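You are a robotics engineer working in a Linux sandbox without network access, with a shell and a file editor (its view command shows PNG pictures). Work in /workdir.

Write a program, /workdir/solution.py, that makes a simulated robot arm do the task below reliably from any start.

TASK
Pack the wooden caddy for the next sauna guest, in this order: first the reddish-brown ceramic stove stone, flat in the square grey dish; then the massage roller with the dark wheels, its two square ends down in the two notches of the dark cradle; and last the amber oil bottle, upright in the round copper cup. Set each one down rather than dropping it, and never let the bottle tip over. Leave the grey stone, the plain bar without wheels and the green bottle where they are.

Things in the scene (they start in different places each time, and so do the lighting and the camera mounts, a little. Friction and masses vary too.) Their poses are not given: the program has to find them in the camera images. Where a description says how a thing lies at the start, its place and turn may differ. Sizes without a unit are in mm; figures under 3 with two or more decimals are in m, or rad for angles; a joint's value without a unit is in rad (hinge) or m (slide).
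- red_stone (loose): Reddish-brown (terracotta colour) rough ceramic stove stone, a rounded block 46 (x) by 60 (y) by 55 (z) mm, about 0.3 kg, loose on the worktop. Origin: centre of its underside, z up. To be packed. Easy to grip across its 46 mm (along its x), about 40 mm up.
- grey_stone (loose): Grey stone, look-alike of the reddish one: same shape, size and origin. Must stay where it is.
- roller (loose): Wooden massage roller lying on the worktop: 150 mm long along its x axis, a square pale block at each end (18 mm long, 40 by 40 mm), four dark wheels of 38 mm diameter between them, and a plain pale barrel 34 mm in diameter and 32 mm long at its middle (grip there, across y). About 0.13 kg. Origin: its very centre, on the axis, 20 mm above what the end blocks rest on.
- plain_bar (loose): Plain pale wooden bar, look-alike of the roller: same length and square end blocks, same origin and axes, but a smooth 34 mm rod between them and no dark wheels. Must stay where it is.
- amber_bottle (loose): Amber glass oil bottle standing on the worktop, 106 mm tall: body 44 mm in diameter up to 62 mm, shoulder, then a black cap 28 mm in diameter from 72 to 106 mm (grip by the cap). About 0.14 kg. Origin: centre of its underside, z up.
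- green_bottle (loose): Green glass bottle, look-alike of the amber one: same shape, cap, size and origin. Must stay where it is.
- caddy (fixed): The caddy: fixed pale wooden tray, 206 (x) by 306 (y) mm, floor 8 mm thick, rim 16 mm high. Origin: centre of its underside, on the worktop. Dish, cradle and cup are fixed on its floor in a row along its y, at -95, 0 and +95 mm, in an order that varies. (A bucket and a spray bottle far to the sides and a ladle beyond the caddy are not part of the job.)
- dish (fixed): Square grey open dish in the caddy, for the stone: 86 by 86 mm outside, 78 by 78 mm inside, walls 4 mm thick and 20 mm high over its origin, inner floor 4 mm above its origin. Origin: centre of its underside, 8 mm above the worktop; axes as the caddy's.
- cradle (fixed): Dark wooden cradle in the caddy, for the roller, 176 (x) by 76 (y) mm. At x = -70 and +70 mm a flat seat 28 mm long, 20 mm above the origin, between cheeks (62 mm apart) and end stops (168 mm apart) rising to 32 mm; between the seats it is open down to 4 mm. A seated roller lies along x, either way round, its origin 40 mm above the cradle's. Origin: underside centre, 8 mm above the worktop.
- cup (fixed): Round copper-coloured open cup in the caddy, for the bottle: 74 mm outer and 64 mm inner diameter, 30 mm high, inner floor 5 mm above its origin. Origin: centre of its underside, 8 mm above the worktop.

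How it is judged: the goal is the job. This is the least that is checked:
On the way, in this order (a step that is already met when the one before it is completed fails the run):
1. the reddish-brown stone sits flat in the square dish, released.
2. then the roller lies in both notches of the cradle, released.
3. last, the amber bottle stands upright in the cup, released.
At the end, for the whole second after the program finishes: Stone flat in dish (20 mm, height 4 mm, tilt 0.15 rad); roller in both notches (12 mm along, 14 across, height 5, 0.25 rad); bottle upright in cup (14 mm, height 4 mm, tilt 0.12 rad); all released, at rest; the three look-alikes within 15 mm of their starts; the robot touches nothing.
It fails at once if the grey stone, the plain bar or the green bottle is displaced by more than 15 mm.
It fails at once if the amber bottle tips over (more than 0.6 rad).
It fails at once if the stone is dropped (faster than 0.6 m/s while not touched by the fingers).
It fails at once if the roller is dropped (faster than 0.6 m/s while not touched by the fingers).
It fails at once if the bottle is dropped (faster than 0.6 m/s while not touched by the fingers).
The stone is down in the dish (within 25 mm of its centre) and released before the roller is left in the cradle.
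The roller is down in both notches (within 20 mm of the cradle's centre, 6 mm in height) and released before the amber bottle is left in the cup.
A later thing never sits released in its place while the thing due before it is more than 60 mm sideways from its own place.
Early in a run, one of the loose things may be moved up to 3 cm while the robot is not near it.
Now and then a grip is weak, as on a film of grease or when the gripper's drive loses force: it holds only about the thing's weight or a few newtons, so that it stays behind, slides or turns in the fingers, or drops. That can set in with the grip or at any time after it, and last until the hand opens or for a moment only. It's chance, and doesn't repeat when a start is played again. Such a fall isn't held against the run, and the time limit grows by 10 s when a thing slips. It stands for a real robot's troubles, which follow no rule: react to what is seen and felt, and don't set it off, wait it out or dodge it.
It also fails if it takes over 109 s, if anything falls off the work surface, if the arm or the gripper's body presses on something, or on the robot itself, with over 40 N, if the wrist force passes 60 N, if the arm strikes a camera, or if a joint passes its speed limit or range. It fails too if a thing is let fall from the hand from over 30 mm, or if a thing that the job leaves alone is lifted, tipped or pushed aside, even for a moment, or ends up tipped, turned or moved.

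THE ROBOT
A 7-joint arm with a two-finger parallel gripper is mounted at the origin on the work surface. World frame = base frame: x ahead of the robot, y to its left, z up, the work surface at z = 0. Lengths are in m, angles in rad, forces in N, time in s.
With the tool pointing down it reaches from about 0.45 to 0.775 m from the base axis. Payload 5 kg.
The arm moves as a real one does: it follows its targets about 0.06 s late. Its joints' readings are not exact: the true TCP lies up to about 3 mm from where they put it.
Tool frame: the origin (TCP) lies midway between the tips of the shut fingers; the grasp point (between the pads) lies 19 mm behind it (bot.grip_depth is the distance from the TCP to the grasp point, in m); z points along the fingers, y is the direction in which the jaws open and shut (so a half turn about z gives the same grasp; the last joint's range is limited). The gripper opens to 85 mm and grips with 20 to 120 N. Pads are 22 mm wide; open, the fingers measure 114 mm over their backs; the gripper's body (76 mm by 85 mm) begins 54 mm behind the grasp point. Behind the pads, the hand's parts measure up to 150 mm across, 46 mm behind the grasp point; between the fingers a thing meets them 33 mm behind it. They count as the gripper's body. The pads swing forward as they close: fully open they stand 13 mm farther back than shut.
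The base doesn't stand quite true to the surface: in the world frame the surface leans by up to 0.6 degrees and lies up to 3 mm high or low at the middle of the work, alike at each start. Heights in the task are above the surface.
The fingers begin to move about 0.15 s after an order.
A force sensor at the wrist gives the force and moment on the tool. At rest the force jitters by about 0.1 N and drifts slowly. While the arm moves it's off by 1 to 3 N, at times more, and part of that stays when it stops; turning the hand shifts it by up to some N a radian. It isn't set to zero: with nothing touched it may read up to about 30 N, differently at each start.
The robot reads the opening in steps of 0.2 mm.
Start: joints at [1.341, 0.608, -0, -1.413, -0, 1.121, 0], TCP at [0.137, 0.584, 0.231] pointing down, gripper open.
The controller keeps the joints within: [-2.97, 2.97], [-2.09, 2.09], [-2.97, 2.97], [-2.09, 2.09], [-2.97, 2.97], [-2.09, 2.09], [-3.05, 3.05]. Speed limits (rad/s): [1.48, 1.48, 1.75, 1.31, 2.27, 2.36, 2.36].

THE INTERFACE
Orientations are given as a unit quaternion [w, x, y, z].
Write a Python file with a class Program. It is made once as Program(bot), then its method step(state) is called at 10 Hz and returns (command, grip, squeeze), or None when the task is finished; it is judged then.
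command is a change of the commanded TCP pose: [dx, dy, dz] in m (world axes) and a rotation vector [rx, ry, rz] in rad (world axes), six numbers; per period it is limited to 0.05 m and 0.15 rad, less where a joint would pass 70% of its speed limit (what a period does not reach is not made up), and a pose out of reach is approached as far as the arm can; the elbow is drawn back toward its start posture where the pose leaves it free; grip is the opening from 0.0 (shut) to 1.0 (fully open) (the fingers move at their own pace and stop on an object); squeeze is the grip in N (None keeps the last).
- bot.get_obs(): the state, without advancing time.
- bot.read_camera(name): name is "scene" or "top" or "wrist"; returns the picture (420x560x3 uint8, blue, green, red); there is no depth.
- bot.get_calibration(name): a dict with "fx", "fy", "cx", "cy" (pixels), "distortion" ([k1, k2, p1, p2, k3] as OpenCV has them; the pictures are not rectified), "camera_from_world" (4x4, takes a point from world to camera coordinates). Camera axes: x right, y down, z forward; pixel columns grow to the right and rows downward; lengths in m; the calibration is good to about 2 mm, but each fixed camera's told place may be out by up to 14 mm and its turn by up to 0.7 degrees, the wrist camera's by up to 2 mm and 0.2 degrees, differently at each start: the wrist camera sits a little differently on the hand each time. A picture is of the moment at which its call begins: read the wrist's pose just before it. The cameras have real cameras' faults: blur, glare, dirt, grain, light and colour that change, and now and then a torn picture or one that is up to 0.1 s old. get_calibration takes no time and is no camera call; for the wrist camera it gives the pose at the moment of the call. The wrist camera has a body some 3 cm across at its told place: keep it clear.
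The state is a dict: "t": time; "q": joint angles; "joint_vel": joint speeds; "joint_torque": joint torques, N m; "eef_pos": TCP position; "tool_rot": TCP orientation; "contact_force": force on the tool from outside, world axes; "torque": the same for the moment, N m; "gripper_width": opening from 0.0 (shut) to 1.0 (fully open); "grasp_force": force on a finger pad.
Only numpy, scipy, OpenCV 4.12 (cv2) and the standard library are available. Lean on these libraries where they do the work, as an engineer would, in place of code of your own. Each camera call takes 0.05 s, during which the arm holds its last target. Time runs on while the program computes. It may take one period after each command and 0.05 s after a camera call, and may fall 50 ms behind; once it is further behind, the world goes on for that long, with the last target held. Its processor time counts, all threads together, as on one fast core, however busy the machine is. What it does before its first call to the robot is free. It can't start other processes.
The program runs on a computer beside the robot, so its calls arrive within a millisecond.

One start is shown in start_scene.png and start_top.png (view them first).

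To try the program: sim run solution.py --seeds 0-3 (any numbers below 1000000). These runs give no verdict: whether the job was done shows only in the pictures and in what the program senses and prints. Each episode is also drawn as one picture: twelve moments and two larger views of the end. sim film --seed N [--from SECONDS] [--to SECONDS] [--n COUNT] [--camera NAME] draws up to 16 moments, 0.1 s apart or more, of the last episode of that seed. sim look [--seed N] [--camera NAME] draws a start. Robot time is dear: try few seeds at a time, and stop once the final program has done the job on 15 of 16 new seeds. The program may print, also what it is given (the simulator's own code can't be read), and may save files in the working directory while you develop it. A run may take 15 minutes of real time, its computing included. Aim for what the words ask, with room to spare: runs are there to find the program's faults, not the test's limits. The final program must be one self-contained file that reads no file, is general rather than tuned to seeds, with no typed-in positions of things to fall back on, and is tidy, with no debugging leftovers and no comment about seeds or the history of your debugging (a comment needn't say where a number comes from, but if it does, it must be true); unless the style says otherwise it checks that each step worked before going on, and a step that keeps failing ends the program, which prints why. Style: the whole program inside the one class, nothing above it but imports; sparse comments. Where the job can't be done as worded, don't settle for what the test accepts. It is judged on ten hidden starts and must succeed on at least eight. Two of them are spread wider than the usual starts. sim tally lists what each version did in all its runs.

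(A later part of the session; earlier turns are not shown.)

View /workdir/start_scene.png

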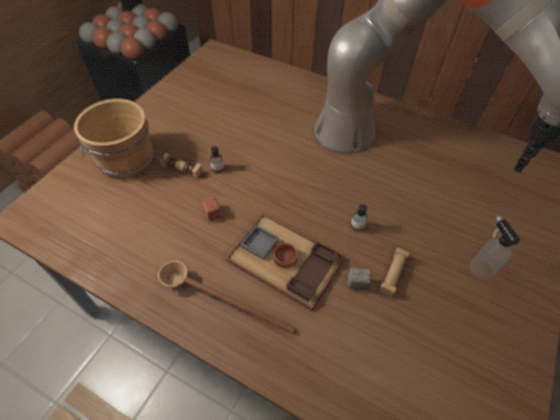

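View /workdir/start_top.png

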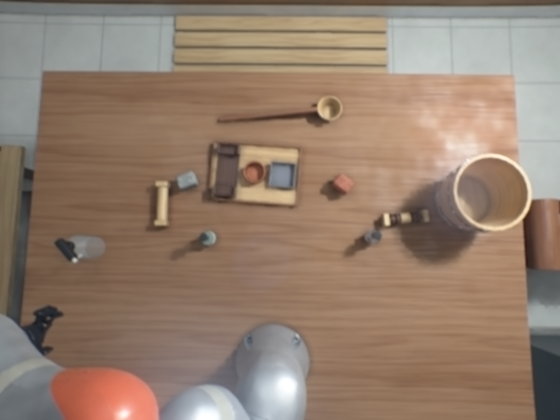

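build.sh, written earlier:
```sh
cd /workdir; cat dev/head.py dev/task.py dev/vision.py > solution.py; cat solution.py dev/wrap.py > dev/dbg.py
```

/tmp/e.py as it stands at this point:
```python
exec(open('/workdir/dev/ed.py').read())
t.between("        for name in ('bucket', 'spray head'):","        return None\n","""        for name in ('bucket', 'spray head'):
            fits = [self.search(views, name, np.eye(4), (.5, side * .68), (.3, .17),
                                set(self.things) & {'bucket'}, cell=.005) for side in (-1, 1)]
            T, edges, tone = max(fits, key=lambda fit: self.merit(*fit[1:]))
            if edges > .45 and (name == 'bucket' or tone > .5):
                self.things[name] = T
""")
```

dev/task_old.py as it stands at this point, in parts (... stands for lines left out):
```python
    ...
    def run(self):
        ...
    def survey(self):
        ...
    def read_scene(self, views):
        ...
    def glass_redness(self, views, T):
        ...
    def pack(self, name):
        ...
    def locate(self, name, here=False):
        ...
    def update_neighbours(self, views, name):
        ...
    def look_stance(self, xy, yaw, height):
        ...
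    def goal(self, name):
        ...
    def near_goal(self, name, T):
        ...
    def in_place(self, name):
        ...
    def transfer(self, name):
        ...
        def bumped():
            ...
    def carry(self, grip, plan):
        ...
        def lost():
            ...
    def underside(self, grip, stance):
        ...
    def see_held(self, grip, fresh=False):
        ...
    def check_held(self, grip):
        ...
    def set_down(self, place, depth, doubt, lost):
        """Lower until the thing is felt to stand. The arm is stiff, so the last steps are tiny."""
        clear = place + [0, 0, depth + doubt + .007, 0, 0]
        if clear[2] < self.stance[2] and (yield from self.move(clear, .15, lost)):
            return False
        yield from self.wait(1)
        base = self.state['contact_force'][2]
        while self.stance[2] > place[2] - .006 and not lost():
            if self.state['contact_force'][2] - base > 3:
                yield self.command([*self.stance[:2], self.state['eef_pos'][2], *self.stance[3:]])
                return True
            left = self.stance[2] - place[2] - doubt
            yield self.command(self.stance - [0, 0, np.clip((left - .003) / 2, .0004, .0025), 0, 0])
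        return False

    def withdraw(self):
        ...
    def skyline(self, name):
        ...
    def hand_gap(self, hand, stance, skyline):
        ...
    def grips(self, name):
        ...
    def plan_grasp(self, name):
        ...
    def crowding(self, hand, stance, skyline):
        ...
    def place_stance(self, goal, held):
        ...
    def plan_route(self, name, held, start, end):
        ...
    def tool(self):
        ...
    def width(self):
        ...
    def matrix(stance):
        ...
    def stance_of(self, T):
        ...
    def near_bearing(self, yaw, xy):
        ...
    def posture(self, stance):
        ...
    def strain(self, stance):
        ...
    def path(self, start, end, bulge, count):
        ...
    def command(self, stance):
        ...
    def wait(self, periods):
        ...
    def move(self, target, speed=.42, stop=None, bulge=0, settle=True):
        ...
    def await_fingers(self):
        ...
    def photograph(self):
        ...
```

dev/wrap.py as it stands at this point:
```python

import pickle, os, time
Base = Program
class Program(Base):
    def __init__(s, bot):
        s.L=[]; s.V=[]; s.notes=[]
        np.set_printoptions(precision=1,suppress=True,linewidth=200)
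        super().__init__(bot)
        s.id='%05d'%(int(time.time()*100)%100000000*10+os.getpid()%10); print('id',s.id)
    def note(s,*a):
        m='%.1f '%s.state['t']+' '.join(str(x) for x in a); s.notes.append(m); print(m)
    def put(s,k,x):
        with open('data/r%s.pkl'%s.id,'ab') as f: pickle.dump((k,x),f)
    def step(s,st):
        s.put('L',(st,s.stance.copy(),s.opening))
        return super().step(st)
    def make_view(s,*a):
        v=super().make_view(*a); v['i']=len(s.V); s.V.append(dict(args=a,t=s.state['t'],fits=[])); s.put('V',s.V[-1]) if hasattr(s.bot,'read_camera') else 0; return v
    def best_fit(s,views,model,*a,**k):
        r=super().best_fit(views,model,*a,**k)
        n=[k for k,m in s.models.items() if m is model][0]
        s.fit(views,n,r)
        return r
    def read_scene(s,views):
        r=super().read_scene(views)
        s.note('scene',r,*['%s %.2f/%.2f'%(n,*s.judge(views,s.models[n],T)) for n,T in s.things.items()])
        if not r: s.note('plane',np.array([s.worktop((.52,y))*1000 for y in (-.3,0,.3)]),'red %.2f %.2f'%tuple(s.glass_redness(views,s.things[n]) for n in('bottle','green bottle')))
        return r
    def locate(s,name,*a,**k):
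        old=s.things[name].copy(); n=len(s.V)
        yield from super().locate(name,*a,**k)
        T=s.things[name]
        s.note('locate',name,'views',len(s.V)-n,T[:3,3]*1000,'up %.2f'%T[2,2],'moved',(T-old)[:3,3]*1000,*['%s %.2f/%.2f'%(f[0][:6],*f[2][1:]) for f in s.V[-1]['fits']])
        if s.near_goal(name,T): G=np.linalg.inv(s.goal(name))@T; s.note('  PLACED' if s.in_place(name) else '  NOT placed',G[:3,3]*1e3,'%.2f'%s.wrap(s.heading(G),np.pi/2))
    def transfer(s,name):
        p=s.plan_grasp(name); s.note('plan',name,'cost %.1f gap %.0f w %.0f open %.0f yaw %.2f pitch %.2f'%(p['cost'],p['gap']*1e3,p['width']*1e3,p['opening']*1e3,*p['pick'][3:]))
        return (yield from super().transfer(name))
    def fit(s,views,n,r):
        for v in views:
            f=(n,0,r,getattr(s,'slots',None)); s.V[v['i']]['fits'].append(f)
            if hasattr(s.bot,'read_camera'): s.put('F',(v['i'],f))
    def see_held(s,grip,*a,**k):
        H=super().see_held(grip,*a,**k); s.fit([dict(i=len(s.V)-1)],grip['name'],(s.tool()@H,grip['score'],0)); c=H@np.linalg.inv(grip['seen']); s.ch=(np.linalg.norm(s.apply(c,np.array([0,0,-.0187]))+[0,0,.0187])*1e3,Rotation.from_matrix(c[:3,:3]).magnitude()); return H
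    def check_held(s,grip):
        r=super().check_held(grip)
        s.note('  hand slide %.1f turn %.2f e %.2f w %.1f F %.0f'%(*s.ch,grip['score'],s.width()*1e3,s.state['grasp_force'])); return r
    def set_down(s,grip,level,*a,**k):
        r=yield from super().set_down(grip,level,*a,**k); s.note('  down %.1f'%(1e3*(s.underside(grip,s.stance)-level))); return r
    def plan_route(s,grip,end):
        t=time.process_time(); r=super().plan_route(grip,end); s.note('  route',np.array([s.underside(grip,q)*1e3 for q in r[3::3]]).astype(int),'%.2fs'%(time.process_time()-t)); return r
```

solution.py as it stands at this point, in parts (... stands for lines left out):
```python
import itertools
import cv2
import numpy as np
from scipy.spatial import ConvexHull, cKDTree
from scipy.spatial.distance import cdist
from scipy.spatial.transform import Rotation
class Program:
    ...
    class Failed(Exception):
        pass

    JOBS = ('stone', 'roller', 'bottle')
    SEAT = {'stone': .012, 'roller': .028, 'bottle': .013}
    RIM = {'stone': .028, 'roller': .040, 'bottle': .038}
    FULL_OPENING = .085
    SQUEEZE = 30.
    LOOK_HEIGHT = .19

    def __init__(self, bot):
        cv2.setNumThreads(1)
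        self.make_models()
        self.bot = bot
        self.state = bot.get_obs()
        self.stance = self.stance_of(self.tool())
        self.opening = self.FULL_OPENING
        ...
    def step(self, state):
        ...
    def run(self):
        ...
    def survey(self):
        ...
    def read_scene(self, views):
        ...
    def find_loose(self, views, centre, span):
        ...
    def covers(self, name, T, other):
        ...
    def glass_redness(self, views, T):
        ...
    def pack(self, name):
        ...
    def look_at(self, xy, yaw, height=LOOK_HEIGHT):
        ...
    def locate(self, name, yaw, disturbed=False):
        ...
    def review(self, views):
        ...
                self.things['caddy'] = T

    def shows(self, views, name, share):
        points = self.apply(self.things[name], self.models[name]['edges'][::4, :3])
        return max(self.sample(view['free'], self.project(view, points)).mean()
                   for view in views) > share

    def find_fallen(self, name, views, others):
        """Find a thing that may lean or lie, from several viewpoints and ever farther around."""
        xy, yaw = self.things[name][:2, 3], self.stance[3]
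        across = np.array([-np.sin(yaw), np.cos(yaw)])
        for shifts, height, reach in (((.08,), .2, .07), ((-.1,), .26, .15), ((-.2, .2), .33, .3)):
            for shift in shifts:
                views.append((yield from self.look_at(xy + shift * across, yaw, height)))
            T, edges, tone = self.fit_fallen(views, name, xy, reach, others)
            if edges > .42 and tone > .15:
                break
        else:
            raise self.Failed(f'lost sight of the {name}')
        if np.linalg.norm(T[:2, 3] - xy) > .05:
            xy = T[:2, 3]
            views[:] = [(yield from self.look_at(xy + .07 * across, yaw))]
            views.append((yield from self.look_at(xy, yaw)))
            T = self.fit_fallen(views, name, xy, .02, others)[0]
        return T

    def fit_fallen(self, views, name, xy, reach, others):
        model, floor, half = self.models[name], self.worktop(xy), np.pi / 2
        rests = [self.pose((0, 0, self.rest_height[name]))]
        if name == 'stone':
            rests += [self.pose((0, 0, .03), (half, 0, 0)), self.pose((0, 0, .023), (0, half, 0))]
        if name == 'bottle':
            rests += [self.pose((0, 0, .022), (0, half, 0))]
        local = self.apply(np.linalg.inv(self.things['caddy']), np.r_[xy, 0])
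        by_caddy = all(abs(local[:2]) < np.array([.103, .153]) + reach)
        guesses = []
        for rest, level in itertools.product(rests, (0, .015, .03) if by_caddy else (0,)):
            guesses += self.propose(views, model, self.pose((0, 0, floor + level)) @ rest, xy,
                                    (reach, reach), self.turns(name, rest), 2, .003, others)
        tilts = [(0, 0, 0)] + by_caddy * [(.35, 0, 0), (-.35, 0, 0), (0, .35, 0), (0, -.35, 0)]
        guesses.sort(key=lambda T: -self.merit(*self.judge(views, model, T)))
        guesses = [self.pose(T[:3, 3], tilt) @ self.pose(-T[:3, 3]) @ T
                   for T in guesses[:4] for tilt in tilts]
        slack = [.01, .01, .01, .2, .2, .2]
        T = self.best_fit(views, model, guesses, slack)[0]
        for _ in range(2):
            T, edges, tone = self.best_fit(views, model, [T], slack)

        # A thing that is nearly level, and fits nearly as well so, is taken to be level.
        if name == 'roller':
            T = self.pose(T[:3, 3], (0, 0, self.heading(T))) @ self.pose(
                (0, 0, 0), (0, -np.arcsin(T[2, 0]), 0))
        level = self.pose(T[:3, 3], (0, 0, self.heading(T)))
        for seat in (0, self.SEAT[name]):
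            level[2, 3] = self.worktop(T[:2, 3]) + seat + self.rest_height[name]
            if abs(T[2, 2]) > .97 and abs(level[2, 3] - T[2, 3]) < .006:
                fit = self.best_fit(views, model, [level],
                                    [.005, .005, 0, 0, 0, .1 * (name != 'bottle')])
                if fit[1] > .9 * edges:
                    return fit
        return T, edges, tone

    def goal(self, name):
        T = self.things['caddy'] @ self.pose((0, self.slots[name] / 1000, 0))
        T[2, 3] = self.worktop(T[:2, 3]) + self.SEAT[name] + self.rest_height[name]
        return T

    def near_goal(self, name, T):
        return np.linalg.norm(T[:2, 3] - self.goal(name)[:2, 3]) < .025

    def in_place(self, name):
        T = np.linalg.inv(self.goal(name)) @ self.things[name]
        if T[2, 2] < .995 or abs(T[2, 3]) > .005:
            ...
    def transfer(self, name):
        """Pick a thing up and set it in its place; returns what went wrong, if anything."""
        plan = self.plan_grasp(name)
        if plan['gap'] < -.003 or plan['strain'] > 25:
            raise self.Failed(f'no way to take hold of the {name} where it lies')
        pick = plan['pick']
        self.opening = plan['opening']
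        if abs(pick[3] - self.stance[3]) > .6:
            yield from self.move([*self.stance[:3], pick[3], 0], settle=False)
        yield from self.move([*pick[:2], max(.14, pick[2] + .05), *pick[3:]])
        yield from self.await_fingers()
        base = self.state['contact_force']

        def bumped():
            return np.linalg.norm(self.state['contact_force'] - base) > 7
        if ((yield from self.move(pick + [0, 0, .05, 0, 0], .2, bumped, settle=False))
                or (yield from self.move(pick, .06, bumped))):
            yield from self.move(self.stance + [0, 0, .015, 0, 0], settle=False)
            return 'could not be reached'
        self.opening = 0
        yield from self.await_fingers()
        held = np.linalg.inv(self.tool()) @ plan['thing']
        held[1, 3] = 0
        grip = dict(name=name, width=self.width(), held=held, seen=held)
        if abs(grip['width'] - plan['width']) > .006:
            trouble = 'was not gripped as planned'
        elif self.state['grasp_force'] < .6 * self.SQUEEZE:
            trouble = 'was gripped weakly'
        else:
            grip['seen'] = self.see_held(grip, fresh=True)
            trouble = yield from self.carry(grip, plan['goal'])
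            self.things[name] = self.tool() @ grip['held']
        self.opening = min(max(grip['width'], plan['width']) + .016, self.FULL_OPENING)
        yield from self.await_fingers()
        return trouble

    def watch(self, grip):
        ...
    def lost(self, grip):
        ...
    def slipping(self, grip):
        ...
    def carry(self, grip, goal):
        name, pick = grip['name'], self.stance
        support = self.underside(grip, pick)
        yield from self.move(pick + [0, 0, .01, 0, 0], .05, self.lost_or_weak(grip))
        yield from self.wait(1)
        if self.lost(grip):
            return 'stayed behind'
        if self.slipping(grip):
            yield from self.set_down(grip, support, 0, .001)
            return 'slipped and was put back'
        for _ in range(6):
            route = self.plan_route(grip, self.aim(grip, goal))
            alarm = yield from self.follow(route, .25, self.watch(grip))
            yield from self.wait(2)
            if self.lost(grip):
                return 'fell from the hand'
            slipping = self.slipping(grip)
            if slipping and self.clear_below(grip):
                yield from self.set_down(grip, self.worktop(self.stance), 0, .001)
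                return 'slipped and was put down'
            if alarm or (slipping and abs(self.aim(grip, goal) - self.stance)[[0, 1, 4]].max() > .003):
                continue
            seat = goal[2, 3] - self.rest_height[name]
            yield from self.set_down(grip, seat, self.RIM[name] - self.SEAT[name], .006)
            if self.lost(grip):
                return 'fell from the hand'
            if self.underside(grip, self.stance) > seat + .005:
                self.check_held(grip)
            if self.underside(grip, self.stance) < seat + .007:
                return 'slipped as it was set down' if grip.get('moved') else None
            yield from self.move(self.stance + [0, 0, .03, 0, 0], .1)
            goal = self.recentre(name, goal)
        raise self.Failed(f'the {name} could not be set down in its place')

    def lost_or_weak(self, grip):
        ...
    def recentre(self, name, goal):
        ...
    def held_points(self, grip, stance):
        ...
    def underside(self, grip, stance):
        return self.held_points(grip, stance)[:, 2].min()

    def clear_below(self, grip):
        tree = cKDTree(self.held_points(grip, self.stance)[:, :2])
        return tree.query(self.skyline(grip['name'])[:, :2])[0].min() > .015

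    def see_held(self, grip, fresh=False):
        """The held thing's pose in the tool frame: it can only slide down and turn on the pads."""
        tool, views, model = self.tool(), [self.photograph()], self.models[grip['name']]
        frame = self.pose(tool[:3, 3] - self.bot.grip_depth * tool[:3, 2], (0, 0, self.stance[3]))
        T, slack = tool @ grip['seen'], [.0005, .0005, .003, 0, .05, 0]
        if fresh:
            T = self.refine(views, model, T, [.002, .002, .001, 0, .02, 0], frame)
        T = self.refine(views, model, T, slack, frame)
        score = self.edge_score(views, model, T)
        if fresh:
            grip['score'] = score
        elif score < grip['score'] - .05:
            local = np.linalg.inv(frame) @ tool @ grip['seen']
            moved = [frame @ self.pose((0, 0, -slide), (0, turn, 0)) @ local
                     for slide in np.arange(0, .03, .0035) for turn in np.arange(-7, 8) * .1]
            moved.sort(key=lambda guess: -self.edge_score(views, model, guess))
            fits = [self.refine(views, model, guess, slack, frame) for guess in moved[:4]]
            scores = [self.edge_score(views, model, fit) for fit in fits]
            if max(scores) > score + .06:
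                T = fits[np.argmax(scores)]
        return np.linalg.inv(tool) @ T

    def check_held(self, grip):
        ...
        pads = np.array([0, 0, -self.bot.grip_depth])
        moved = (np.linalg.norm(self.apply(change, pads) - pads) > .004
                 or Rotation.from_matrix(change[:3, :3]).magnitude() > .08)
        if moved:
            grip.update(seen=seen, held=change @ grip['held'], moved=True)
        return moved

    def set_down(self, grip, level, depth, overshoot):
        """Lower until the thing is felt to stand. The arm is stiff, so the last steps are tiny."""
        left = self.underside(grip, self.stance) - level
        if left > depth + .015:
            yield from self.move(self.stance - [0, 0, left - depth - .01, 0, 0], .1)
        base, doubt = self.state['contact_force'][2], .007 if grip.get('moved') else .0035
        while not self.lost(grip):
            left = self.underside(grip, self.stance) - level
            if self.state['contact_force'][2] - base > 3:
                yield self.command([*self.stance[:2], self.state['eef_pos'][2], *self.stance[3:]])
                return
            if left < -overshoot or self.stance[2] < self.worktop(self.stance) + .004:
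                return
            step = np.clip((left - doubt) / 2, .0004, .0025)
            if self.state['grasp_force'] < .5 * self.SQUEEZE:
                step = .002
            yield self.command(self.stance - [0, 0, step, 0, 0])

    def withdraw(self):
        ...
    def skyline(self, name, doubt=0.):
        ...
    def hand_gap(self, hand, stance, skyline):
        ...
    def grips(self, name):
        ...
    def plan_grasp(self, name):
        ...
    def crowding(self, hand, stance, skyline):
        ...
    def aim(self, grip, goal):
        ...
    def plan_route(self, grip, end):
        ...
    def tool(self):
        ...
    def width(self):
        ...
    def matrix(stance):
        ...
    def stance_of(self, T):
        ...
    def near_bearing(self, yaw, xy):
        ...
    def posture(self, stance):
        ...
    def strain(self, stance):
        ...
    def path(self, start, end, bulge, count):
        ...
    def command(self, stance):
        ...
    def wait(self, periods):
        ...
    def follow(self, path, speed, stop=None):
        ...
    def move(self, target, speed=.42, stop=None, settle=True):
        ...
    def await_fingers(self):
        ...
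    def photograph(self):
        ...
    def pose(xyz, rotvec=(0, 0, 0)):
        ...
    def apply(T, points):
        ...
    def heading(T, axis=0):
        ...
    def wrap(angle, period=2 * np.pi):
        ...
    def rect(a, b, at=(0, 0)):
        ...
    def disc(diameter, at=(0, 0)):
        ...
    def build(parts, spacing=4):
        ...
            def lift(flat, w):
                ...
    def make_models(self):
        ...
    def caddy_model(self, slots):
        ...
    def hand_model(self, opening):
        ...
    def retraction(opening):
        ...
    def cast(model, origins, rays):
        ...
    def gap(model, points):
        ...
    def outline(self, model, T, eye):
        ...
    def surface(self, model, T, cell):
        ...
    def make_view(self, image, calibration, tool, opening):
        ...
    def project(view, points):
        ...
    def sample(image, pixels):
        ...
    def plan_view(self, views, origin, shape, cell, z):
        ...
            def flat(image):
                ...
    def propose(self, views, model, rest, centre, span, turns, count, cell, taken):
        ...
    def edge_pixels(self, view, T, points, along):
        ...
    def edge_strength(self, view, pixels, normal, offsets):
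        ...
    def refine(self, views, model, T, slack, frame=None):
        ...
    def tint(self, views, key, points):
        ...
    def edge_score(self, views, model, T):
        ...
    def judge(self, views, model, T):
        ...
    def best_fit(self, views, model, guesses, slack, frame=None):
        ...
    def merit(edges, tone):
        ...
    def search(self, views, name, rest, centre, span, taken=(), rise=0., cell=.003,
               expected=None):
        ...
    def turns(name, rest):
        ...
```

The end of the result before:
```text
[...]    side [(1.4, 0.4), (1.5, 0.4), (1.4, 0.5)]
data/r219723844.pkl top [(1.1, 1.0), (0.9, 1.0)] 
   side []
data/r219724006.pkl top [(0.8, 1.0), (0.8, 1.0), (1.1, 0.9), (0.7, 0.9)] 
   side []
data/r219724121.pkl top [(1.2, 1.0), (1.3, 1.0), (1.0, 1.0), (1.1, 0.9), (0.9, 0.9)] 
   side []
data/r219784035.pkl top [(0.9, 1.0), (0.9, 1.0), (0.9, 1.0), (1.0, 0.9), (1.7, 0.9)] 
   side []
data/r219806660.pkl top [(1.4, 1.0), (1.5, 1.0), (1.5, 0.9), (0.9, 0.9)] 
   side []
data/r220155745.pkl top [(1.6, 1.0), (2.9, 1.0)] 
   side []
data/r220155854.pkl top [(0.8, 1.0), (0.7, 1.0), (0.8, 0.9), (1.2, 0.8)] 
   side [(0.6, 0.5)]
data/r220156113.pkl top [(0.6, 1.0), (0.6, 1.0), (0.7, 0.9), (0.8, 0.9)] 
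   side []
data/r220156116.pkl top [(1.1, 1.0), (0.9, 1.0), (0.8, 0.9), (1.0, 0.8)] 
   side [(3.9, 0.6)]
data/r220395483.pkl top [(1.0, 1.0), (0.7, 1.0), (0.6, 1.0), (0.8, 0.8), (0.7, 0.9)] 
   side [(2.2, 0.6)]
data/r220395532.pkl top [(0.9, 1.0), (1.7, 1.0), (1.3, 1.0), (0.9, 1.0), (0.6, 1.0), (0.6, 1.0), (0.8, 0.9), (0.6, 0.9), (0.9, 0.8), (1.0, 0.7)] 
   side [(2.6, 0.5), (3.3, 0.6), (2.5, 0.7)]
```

```bash
cd /workdir; cat > /tmp/e.py <<'E'
exec(open('/workdir/dev/ed.py').read())
t.between("    def find_fallen(","    def fit_fallen(","""    def find_fallen(self, name, views, others):
        \"\"\"Find a thing that may lean or lie, from several viewpoints and ever farther around.\"\"\"
        last, yaw = self.things[name][:2, 3], self.stance[3]
        aside = np.array([np.cos(yaw + 2.3), np.sin(yaw + 2.3)])
        for shifts, height, reach in (((.11,), .2, .07), ((-.06,), .26, .15), ((-.2, .2), .33, .3)):
            for shift in shifts:
                views.append((yield from self.look_at(last + shift * aside, yaw, height)))
            T, edges, tone = self.fit_fallen(views, name, last, reach, others)
            if edges > .4 and tone > .15:
                break
        else:
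            raise self.Failed(f'lost sight of the {name}')
        if np.linalg.norm(T[:2, 3] - last) > .05:
            views[:] = [(yield from self.look_at(T[:2, 3] + .11 * aside, yaw))]
            views.append((yield from self.look_at(T[:2, 3], yaw)))
            T = self.fit_fallen(views, name, T[:2, 3], .02, others)[0]
        if name == 'stone' and T[2, 2] < .6:
            print('The stone is on its side; its top is taken to face the way it toppled.')
            if T[:2, 2] @ (T[:2, 3] - last) < 0:
                T = T @ self.pose((0, 0, 0), (np.pi, 0, 0))
        return T

""")
t.between("        guesses = []\n        for rest, level","        # A thing that is nearly","""        tilts = [(0, 0, 0)] + by_caddy * [(.4, 0, 0), (-.4, 0, 0), (0, .4, 0), (0, -.4, 0)]
        slack, fits = [.01, .01, .01, .2, .2, .2], []
        for rest in rests:
            guesses = []
            for level in (0, .015, .03) if by_caddy else (0,):
                guesses += self.propose(views, model, self.pose((0, 0, floor + level)) @ rest, xy,
                                        (reach, reach), self.turns(name, rest), 2, .003, others)
            guesses.sort(key=lambda T: -self.merit(*self.judge(views, model, T)))
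            guesses = [self.pose(T[:3, 3], tilt) @ self.pose(-T[:3, 3]) @ T
                       for T in guesses[:3] for tilt in tilts]
            T = self.best_fit(views, model, guesses, slack)[0]
            fits.append(self.best_fit(views, model, [self.refine(views, model, T, slack)], slack))
        T, edges, tone = max(fits, key=lambda fit: self.merit(*fit[1:]) * (1 + .06 * fit[0][2, 2]))

""")
t.rep("grip = dict(name=name, width=self.width(), held=held, seen=held)","""fallen = not self.stands_on_worktop(name)
        grip = dict(name=name, width=self.width(), held=held, seen=held,
                    doubt=.012 if fallen else .0035)""")
t.rep("            grip['seen'] = self.see_held(grip, fresh=True)\n","            self.first_sight(grip, fallen)\n")
t.rep("    def near_goal(","""    def stands_on_worktop(self, name):
        T = self.things[name]
        return T[2, 2] > .999 and T[2, 3] < self.worktop(T[:2, 3]) + self.rest_height[name] + .003

    def near_goal(""")
t.between("    def see_held(","    def set_down(","""    def pad_frame(self):
        \"\"\"A level frame between the pads. A held thing can only slide down it and turn about y.\"\"\"
        tool = self.tool()
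        return self.pose(tool[:3, 3] - self.bot.grip_depth * tool[:3, 2], (0, 0, self.stance[3]))

    def first_sight(self, grip, fallen):
        \"\"\"Note how the thing looks in the fingers, to compare with later.\"\"\"
        views, model, frame = [self.photograph()], self.models[grip['name']], self.pad_frame()
        T = self.tool() @ grip['held']
        if fallen and grip['name'] == 'stone':
            guesses = [frame @ self.pose((0, 0, 0), (0, turn, 0)) @ np.linalg.inv(frame) @ T
                       for turn in np.arange(-4, 5) * .15]
            T = self.best_fit(views, model, guesses, [.003, .001, .002, 0, .08, 0], frame)[0]
            grip['held'] = np.linalg.inv(self.tool()) @ T
            grip['held'][1, 3] = 0
        T = self.refine(views, model, T, [.002, .002, .001, 0, .02, 0], frame)
        T, *marks = self.best_fit(views, model, [T], self.PAD_SLACK, frame)
        grip.update(seen=np.linalg.inv(self.tool()) @ T, edges=marks[0])

    def check_held(self, grip):
        \"\"\"Whether the thing has slid or turned in the fingers since it was last seen.\"\"\"
        views, model, frame = [self.photograph()], self.models[grip['name']], self.pad_frame()
        before = self.tool() @ grip['seen']
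        fit = self.best_fit(views, model, [before], self.PAD_SLACK, frame)
        if fit[1] < grip['edges'] - .05:
            local = np.linalg.inv(frame) @ before
            guesses = [frame @ self.pose((0, 0, -slide), (0, turn, 0)) @ local
                       for slide in np.arange(0, .03, .0035) for turn in np.arange(-7, 8) * .1]
            guesses.sort(key=lambda T: -self.edge_score(views, model, T))
            other = self.best_fit(views, model, guesses[:5], self.PAD_SLACK, frame)
            if other[1] > fit[1] + .06 and other[2] > fit[2] - .15:
                fit = other
        change = fit[0] @ np.linalg.inv(before)
        if (np.linalg.norm(self.apply(change, frame[:3, 3]) - frame[:3, 3]) < .004
                and Rotation.from_matrix(change[:3, :3]).magnitude() < .08):
            return False
        change = np.linalg.inv(self.tool()) @ change @ self.tool()
        grip.update(seen=change @ grip['seen'], held=change @ grip['held'],
                    doubt=max(grip['doubt'], .007))
        return True

""")
h.rep("    LOOK_HEIGHT = .19\n","    LOOK_HEIGHT = .19\n    PAD_SLACK = (.0005, .0005, .003, 0, .05, 0)\n")
t.rep("        base, doubt = self.state['contact_force'][2], .007 if grip.get('moved') else .0035\n","        base = self.state['contact_force'][2]\n")
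t.between("            step = np.clip((left - doubt)","            yield self.command(self.stance - [0, 0, step","            step = np.clip((left - grip['doubt']) / 2, .0004, .0025)\n")
t.rep("if left > depth + .015:\n            yield from self.move(self.stance - [0, 0, left - depth - .01, 0, 0], .1)","clear = depth + grip['doubt'] + .007\n        if left > clear + .005:\n            yield from self.move(self.stance - [0, 0, left - clear, 0, 0], .1)")
t.between("            if self.underside(grip, self.stance) > seat + .005:","            yield from self.move(self.stance + [0, 0, .03","""            if self.underside(grip, self.stance) > seat + .005:
                self.check_held(grip)
            if self.underside(grip, self.stance) < seat + grip['doubt'] + .004:
                return None
            grip['doubt'] = max(grip['doubt'], .007)
""")
w.between("    def see_held(","    def set_down(","""    def check_held(s,grip):
        old=grip['held'];r=super().check_held(grip);c=grip['held']@np.linalg.inv(old)
        s.note('  hand',r,c[:3,3]*1e3 if r else '','turn %.2f e %.2f/%.2f w %.1f F %.0f'%(Rotation.from_matrix(c[:3,:3]).magnitude(),s.V[-1]['fits'][-1][2][1],grip['edges'],s.width()*1e3,s.state['grasp_force'])); return r
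""")
E
python3 /tmp/e.py; sh dev/build.sh; sim run dev/dbg_drop.py --seeds 4,5,7,8 2>&1 | tee run.log | grep -v "route\|plane"
```

```text
seed 4: ran (74.77 s, 4.62 s of it while the program computed)
  peaks (forces smoothed over 0.04 s; joint_speed as a share of its limit): {'wrist_N': 57.92, 'joint_speed': 0.57}
  printed:
    id 220643838
    7.8 scene None caddy 0.80/0.90 bottle 0.74/0.85 grey stone 0.70/0.99 green bottle 0.82/0.96 stone 0.55/0.72 bar 0.66/0.66 roller 0.56/0.77 bucket 0.77/0.00 spray head 0.68/0.89
    11.8 locate stone views 1 [ 500.5 -141.6   23.6] up 1.00 moved [ 0.1 -2.  -0.6] stone 0.77/0.81 stone 0.77/0.81 bottle 0.85/0.97
    11.8 plan stone cost 0.8 gap 44 w 46 open 70 yaw -1.71 pitch 0.00
    15.7   hand False  turn 0.00 e 0.77/0.79 w 45.5 F 31
    17.2 DROP stone
    17.8 s: the stone fell from the hand
    The stone is on its side; its top is taken to face the way it toppled.
    20.6 locate stone views 2 [549.  195.7  36.1] up 0.06 moved [-18.2  43.4 -43.3] stone 0.69/0.91 stone 0.68/0.90 stone 0.76/0.95 stone 0.76/0.95 stone 0.62/0.85 stone 0.62/0.85 bottle 0.73/0.83 grey s 0.69/1.00
    20.6   NOT placed [15.8 -7.  -0.9] -0.02
    20.6 plan stone cost 34.6 gap -3 w 46 open 71 yaw 1.47 pitch -0.50
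    28.6   hand False  turn 0.00 e 0.68/0.61 w 46.6 F 32
    31.8   hand False  turn 0.00 e 0.72/0.61 w 46.6 F 32
    35.5   down 3.2
    39.1 locate stone views 1 [564.1 185.8  37. ] up 1.00 moved [-0.2 -1.6 -9.1] stone 0.81/0.91 stone 0.82/0.91 bottle 0.85/0.93 grey s 0.69/0.99 caddy 0.85/0.44
    39.1   PLACED [-0.8  1.3  0. ] -0.08
    41.0 locate roller views 1 [ 437.2 -313.1   15.2] up 1.00 moved [-0.9  1.5  0.6] roller 0.60/0.76 roller 0.60/0.76 bottle 0.91/0.99
    41.0 plan roller cost 0.6 gap 20 w 34 open 58 yaw 0.73 pitch 0.00
    45.1   hand False  turn 0.00 e 0.63/0.63 w 32.9 F 30
    46.5 DROP roller
    47.0 s: the roller fell from the hand
    51.8 locate roller views 4 [ 527.3 -113.7   16.4] up 1.00 moved [ -6.2 -77.9 -57.6] roller 0.57/0.76 roller 0.58/0.77 roller 0.57/0.78 bottle 0.86/0.92 grey s 0.72/0.99 stone 0.81/0.84
    51.8 plan roller cost 1.6 gap 15 w 34 open 48 yaw -0.15 pitch 0.00
    55.8   hand False  turn 0.00 e 0.59/0.62 w 32.9 F 30
    57.0   hand False  turn 0.00 e 0.67/0.62 w 32.9 F 30
    59.7   down -0.1
    61.7 locate roller views 1 [548.5  -1.7  44.8] up 1.00 moved [0.2 0.5 0.1] roller 0.66/0.85 roller 0.66/0.85 bottle 0.71/0.75 bottle 0.83/0.93 stone 0.76/0.93 caddy 0.78/0.54
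    61.7   PLACED [ 0.7  0.3 -0. ] -0.00
    63.1 locate bottle views 1 [533.8 312.6  37.8] up 1.00 moved [ 2.  -2.6 -1.6] bottle 0.84/0.96 bottle 0.85/0.97 bar 0.77/0.73 roller 0.63/0.69 stone 0.75/0.94
    63.1 plan bottle cost 0.1 gap 55 w 28 open 52 yaw 0.00 pitch 0.00
    66.5   hand False  turn 0.00 e 0.65/0.65 w 27.0 F 31
    67.8 DROP bottle
    68.4 s: the bottle fell from the hand
    72.6 locate bottle views 4 [488.3 182.7  34.4] up -0.28 moved [-39.2  68.7 -57.5] bottle 0.38/0.43 bottle 0.40/0.57 bottle 0.65/0.45 bottle 0.65/0.39 bar 0.70/0.77 grey s 0.71/1.00 roller 0.65/0.78 stone 0.81/0.67 caddy 0.74/0.48
    72.6 plan bottle cost 72.6 gap 5 w 44 open 68 yaw -0.38 pitch 0.75
    Stopped at 72.6 s: no way to take hold of the bottle where it lies
seed 5: ran (68.61 s, 3.61 s of it while the program computed)
  peaks (forces smoothed over 0.04 s; joint_speed as a share of its limit): {'wrist_N': 7.79, 'joint_speed': 0.57}
  printed:
    id 220644209
    7.8 scene None caddy 0.81/0.95 bottle 0.76/0.95 green bottle 0.81/0.96 grey stone 0.72/0.99 stone 0.73/0.77 bar 0.70/0.70 roller 0.46/0.28 bucket 0.85/0.00
    12.6 locate stone views 1 [528.4 308.5  24.8] up 1.00 moved [-4.2 -1.4 -0.3] stone 0.79/0.78 stone 0.80/0.78 bottle 0.79/0.88 roller 0.68/0.84
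    12.6 plan stone cost 0.6 gap 20 w 46 open 70 yaw -0.73 pitch 0.00
    16.5   hand False  turn 0.00 e 0.77/0.77 w 45.5 F 31
    17.8 DROP stone
    18.4 s: the stone fell from the hand
    20.9 locate stone views 2 [630.   39.4  36.6] up 1.00 moved [ -3.4 -43.4 -42.2] stone 0.75/0.92 stone 0.73/0.91 stone 0.73/0.90 stone 0.73/0.89 stone 0.75/0.90 stone 0.75/0.90 stone 0.76/0.91 bottle 0.76/0.92 grey s 0.75/1.00 roller 0.66/0.78
    20.9   PLACED [-6.1  9.3 -0. ] 0.05
    22.5 locate roller views 1 [489.3 424.5  17.4] up 1.00 moved [ 1.  -3.2 -0.3] roller 0.59/0.84 roller 0.59/0.84 bottle 0.81/0.90
    22.5 plan roller cost 0.5 gap 1000 w 34 open 58 yaw -0.59 pitch 0.00
    26.6   hand False  turn 0.00 e 0.62/0.59 w 32.9 F 30
    28.1 DROP roller
    28.6 s: the roller fell from the hand
    31.2 locate roller views 2 [620.3 178.5  59.5] up 1.00 moved [  0.1   0.7 -14.9] roller 0.61/0.77 roller 0.61/0.77 bottle 0.76/0.81 stone 0.75/0.91
    31.2 plan roller cost 0.2 gap 30 w 34 open 58 yaw -0.12 pitch 0.00
    35.5   hand False  turn 0.00 e 0.61/0.61 w 32.9 F 30
    36.2   hand False  turn 0.00 e 0.60/0.61 w 32.9 F 30
    40.0   down 2.2
    42.0 locate roller views 1 [628.7 143.6  45.3] up 1.00 moved [-0.  -0.2 -2.2] roller 0.62/0.86 roller 0.62/0.86 bottle 0.71/0.82 stone 0.80/0.94 caddy 0.79/0.50
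    42.0   PLACED [-1.  -0.7  0. ] -0.01
    43.3 locate bottle views 1 [472.6 190.5  37.1] up 1.00 moved [ 2.6 -0.4  0.1] bottle 0.86/0.97 bottle 0.87/0.97
    43.3 plan bottle cost 0.1 gap 61 w 28 open 52 yaw 0.00 pitch 0.00
    46.8   hand False  turn 0.00 e 0.64/0.61 w 27.2 F 30
    48.3 DROP bottle
    48.9 s: the bottle fell from the hand
    50.5 locate bottle views 2 [624.9 -55.   51.7] up 0.18 moved [ 31.9 -30.9 -69.4] bottle 0.38/0.43 bottle 0.38/0.33 bottle 0.66/0.61 bottle 0.66/0.61 bottle 0.85/0.97 grey s 0.74/0.93 roller 0.56/0.80 stone 0.68/0.87 caddy 0.76/0.25
    50.5   NOT placed [-5.7  9.1  1.6] -0.63
    50.5 plan bottle cost 6.4 gap 21 w 28 open 52 yaw -0.75 pitch -0.50
    57.2   hand False  turn 0.00 e 0.65/0.66 w 26.8 F 32
    60.5   hand False  turn 0.00 e 0.58/0.66 w 26.8 F 32
    63.7   down 6.3
    63.7   hand False  turn 0.00 e 0.57/0.66 w 26.8 F 32
    67.2 locate bottle views 1 [616.4 -39.4  50. ] up 1.00 moved [-3.2  6.4 -6.3] bottle 0.78/0.99 bottle 0.82/1.00 bottle 0.87/0.93 stone 0.85/0.62 caddy 0.81/0.34
    67.2   PLACED [ 1.4 -8.1  0. ] 0.53
    Stone, roller and amber bottle are packed.
seed 7: ran (88.84 s, 5.59 s of it while the program computed)
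  peaks (forces smoothed over 0.04 s; joint_speed as a share of its limit): {'wrist_N': 37.69, 'joint_speed': 0.55}
  printed:
    id 220644100
    7.8 scene None caddy 0.83/0.95 bottle 0.59/0.74 grey stone 0.76/0.98 stone 0.76/0.93 green bottle 0.79/0.98 bar 0.66/0.69 roller 0.57/0.81 bucket 0.81/0.00 spray head 0.71/0.90
    11.9 locate stone views 1 [656.8 148.7  27.5] up 1.00 moved [-2.9 -3.2 -0.5] stone 0.76/0.94 stone 0.76/0.94 bar 0.76/0.93
    11.9 plan stone cost 0.4 gap 25 w 46 open 70 yaw 0.65 pitch 0.00
    15.7   hand False  turn 0.00 e 0.84/0.84 w 45.5 F 32
    16.5 DROP stone
    17.1 s: the stone fell from the hand
    19.6 locate stone views 2 [542.2   3.4  38.8] up 1.00 moved [ -5.9 -33.7 -44. ] stone 0.72/0.95 stone 0.72/0.92 stone 0.68/0.95 stone 0.74/0.92 stone 0.73/0.96 stone 0.73/0.95 stone 0.65/0.91 bar 0.77/0.82 bottle 0.15/0.11 bottle 0.80/0.94 grey s 0.69/0.97 caddy 0.81/0.73
    19.6 plan stone cost 1.7 gap 14 w 46 open 60 yaw -0.07 pitch 0.00
    22.3 s: the stone could not be reached
    24.7 locate stone views 2 [545.2   2.2  33.3] up 0.99 moved [ 3.  -1.3 -5.4] stone 0.70/0.97 stone 0.69/0.96 stone 0.69/0.91 stone 0.71/0.92 stone 0.72/0.98 stone 0.74/0.94 stone 0.56/0.93 bar 0.75/0.77 bottle 0.80/0.94 grey s 0.75/0.89 roller 0.69/0.73 caddy 0.81/0.71
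    24.7 plan stone cost 2.8 gap 14 w 46 open 62 yaw -0.03 pitch 0.00
    28.6 s: the stone was not gripped as planned
    The stone is on its side; its top is taken to face the way it toppled.
    31.1 locate stone views 2 [545.3   2.6  32.5] up -0.03 moved [ 0.1  0.5 -0.8] stone 0.68/0.96 stone 0.67/0.95 stone 0.72/0.96 stone 0.72/0.96 stone 0.74/0.96 stone 0.74/0.96 bar 0.75/0.85 bottle 0.80/0.90 grey s 0.70/0.91 roller 0.68/0.71 caddy 0.82/0.82
    31.1 plan stone cost 38.2 gap 4 w 60 open 85 yaw -1.62 pitch 0.50
    38.0   hand False  turn 0.00 e 0.75/0.75 w 63.3 F 32
    38.7   hand False  turn 0.00 e 0.78/0.75 w 60.2 F 38
    41.6   hand False  turn 0.00 e 0.74/0.75 w 60.2 F 38
    45.4   down 2.8
    48.9 locate stone views 1 [472.6   4.   38.6] up 1.00 moved [ 0.  -4.9 -6.9] stone 0.86/0.88 stone 0.63/0.74 caddy 0.87/0.63
    48.9   PLACED [ 0.4  5.4 -0. ] 0.07
    50.3 locate roller views 1 [ 403.7 -311.6   18. ] up 1.00 moved [-1.4  0.6  0.1] roller 0.63/0.74 roller 0.63/0.74 bottle 0.82/0.99 grey s 0.72/0.99
    50.3 plan roller cost 5.5 gap 24 w 38 open 62 yaw -1.96 pitch 0.00
    54.5   hand False  turn 0.00 e 0.71/0.68 w 36.7 F 30
    56.6 DROP roller
    57.2 s: the roller fell from the hand
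    59.7 locate roller views 2 [495.4  54.6  44.3] up 1.00 moved [  8.2   2.7 -76.6] roller 0.62/0.67 roller 0.64/0.70 roller 0.53/0.72 bar 0.75/0.85 grey s 0.73/0.94 stone 0.76/0.96 caddy 0.73/0.35
    59.7 plan roller cost 8.1 gap 13 w 40 open 64 yaw -0.42 pitch 0.00
    63.7 s: the roller was not gripped as planned
    66.5 locate roller views 2 [495.6  54.4  44.2] up 1.00 moved [ 0.2 -0.1 -0. ] roller 0.63/0.67 roller 0.64/0.70 roller 0.53/0.72 bar 0.76/0.85 grey s 0.72/1.00 stone 0.76/0.97 caddy 0.71/0.35
    66.5 plan roller cost 8.2 gap 13 w 40 open 64 yaw -0.42 pitch 0.00
    70.6 s: the roller was not gripped as planned
    73.5 locate roller views 2 [495.7  54.4  44.2] up 1.00 moved [ 0.1 -0.1 -0.1] roller 0.61/0.71 roller 0.65/0.70 roller 0.53/0.71 bar 0.76/0.84 grey s 0.71/1.00 stone 0.76/0.97 caddy 0.72/0.34
    73.5 plan roller cost 8.2 gap 13 w 40 open 64 yaw -0.42 pitch 0.00
    77.5 s: the roller was not gripped as planned
    80.4 locate roller views 2 [495.9  54.4  44.2] up 1.00 moved [0.2 0.  0. ] roller 0.61/0.71 roller 0.64/0.70 roller 0.53/0.72 bar 0.76/0.85 grey s 0.71/1.00 stone 0.76/0.97 caddy 0.72/0.35
    80.4 plan roller cost 8.1 gap 13 w 40 open 64 yaw -0.42 pitch 0.00
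    84.3 s: the roller was not gripped as planned
    87.1 locate roller views 2 [496.1  54.5  44.2] up 1.00 moved [ 0.2  0.1 -0. ] roller 0.61/0.71 roller 0.64/0.70 roller 0.52/0.71 bar 0.76/0.85 grey s 0.71/1.00 stone 0.76/0.97 caddy 0.72/0.35
    Stopped at 87.1 s: the roller would not go into its place
seed 8: ran (28.31 s, 3.36 s of it while the program computed)
  peaks (forces smoothed over 0.04 s; joint_speed as a share of its limit): {'wrist_N': 7.79, 'joint_speed': 0.55}
  printed:
    id 220644035
    7.8 scene None caddy 0.82/0.81 bottle 0.79/0.98 green bottle 0.84/0.99 grey stone 0.78/0.99 stone 0.76/0.95 bar 0.71/0.84 roller 0.53/0.73 bucket 0.81/0.00 spray head 0.66/0.90
    11.6 locate stone views 1 [ 619.7 -347.7   26. ] up 1.00 moved [-3.8  0.3  1.6] stone 0.81/0.72 stone 0.81/0.72 bar 0.72/0.94
    11.6 plan stone cost 0.2 gap 49 w 46 open 70 yaw 0.15 pitch 0.00
    15.5   hand False  turn 0.00 e 0.84/0.82 w 45.5 F 32
    16.9 DROP stone
    17.5 s: the stone fell from the hand
    19.9 locate stone views 2 [ 529.7 -118.5   38.2] up 1.00 moved [  7.7 -34.9 -45.4] stone 0.78/0.79 stone 0.77/0.80 stone 0.76/0.81 stone 0.76/0.81 stone 0.78/0.82 stone 0.77/0.80 stone 0.78/0.80 bar 0.76/0.71 grey s 0.73/0.98 roller 0.72/0.78 caddy 0.86/0.75
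    19.9 plan stone cost 1.9 gap 11 w 46 open 70 yaw 0.14 pitch 0.00
    23.7 s: the stone was not gripped as planned
    The stone is on its side; its top is taken to face the way it toppled.
    26.3 locate stone views 2 [ 528.4 -118.2   33.1] up -0.02 moved [-1.3  0.3 -5.1] stone 0.74/0.83 stone 0.71/0.78 stone 0.71/0.80 stone 0.72/0.82 stone 0.82/0.84 stone 0.82/0.85 bar 0.75/0.75 grey s 0.73/0.97 caddy 0.86/0.75
    26.3 plan stone cost 38.8 gap -5 w 60 open 85 yaw -1.42 pitch 0.75
    Stopped at 26.3 s: no way to take hold of the stone where it lies
seed 4 drawn, picture: /workdir/pics/film_25_4.png
seed 5 drawn, picture: /workdir/pics/film_25_5.png
seed 7 drawn, picture: /workdir/pics/film_25_7.png
seed 8 drawn, picture: /workdir/pics/film_25_8.png
4 run
```

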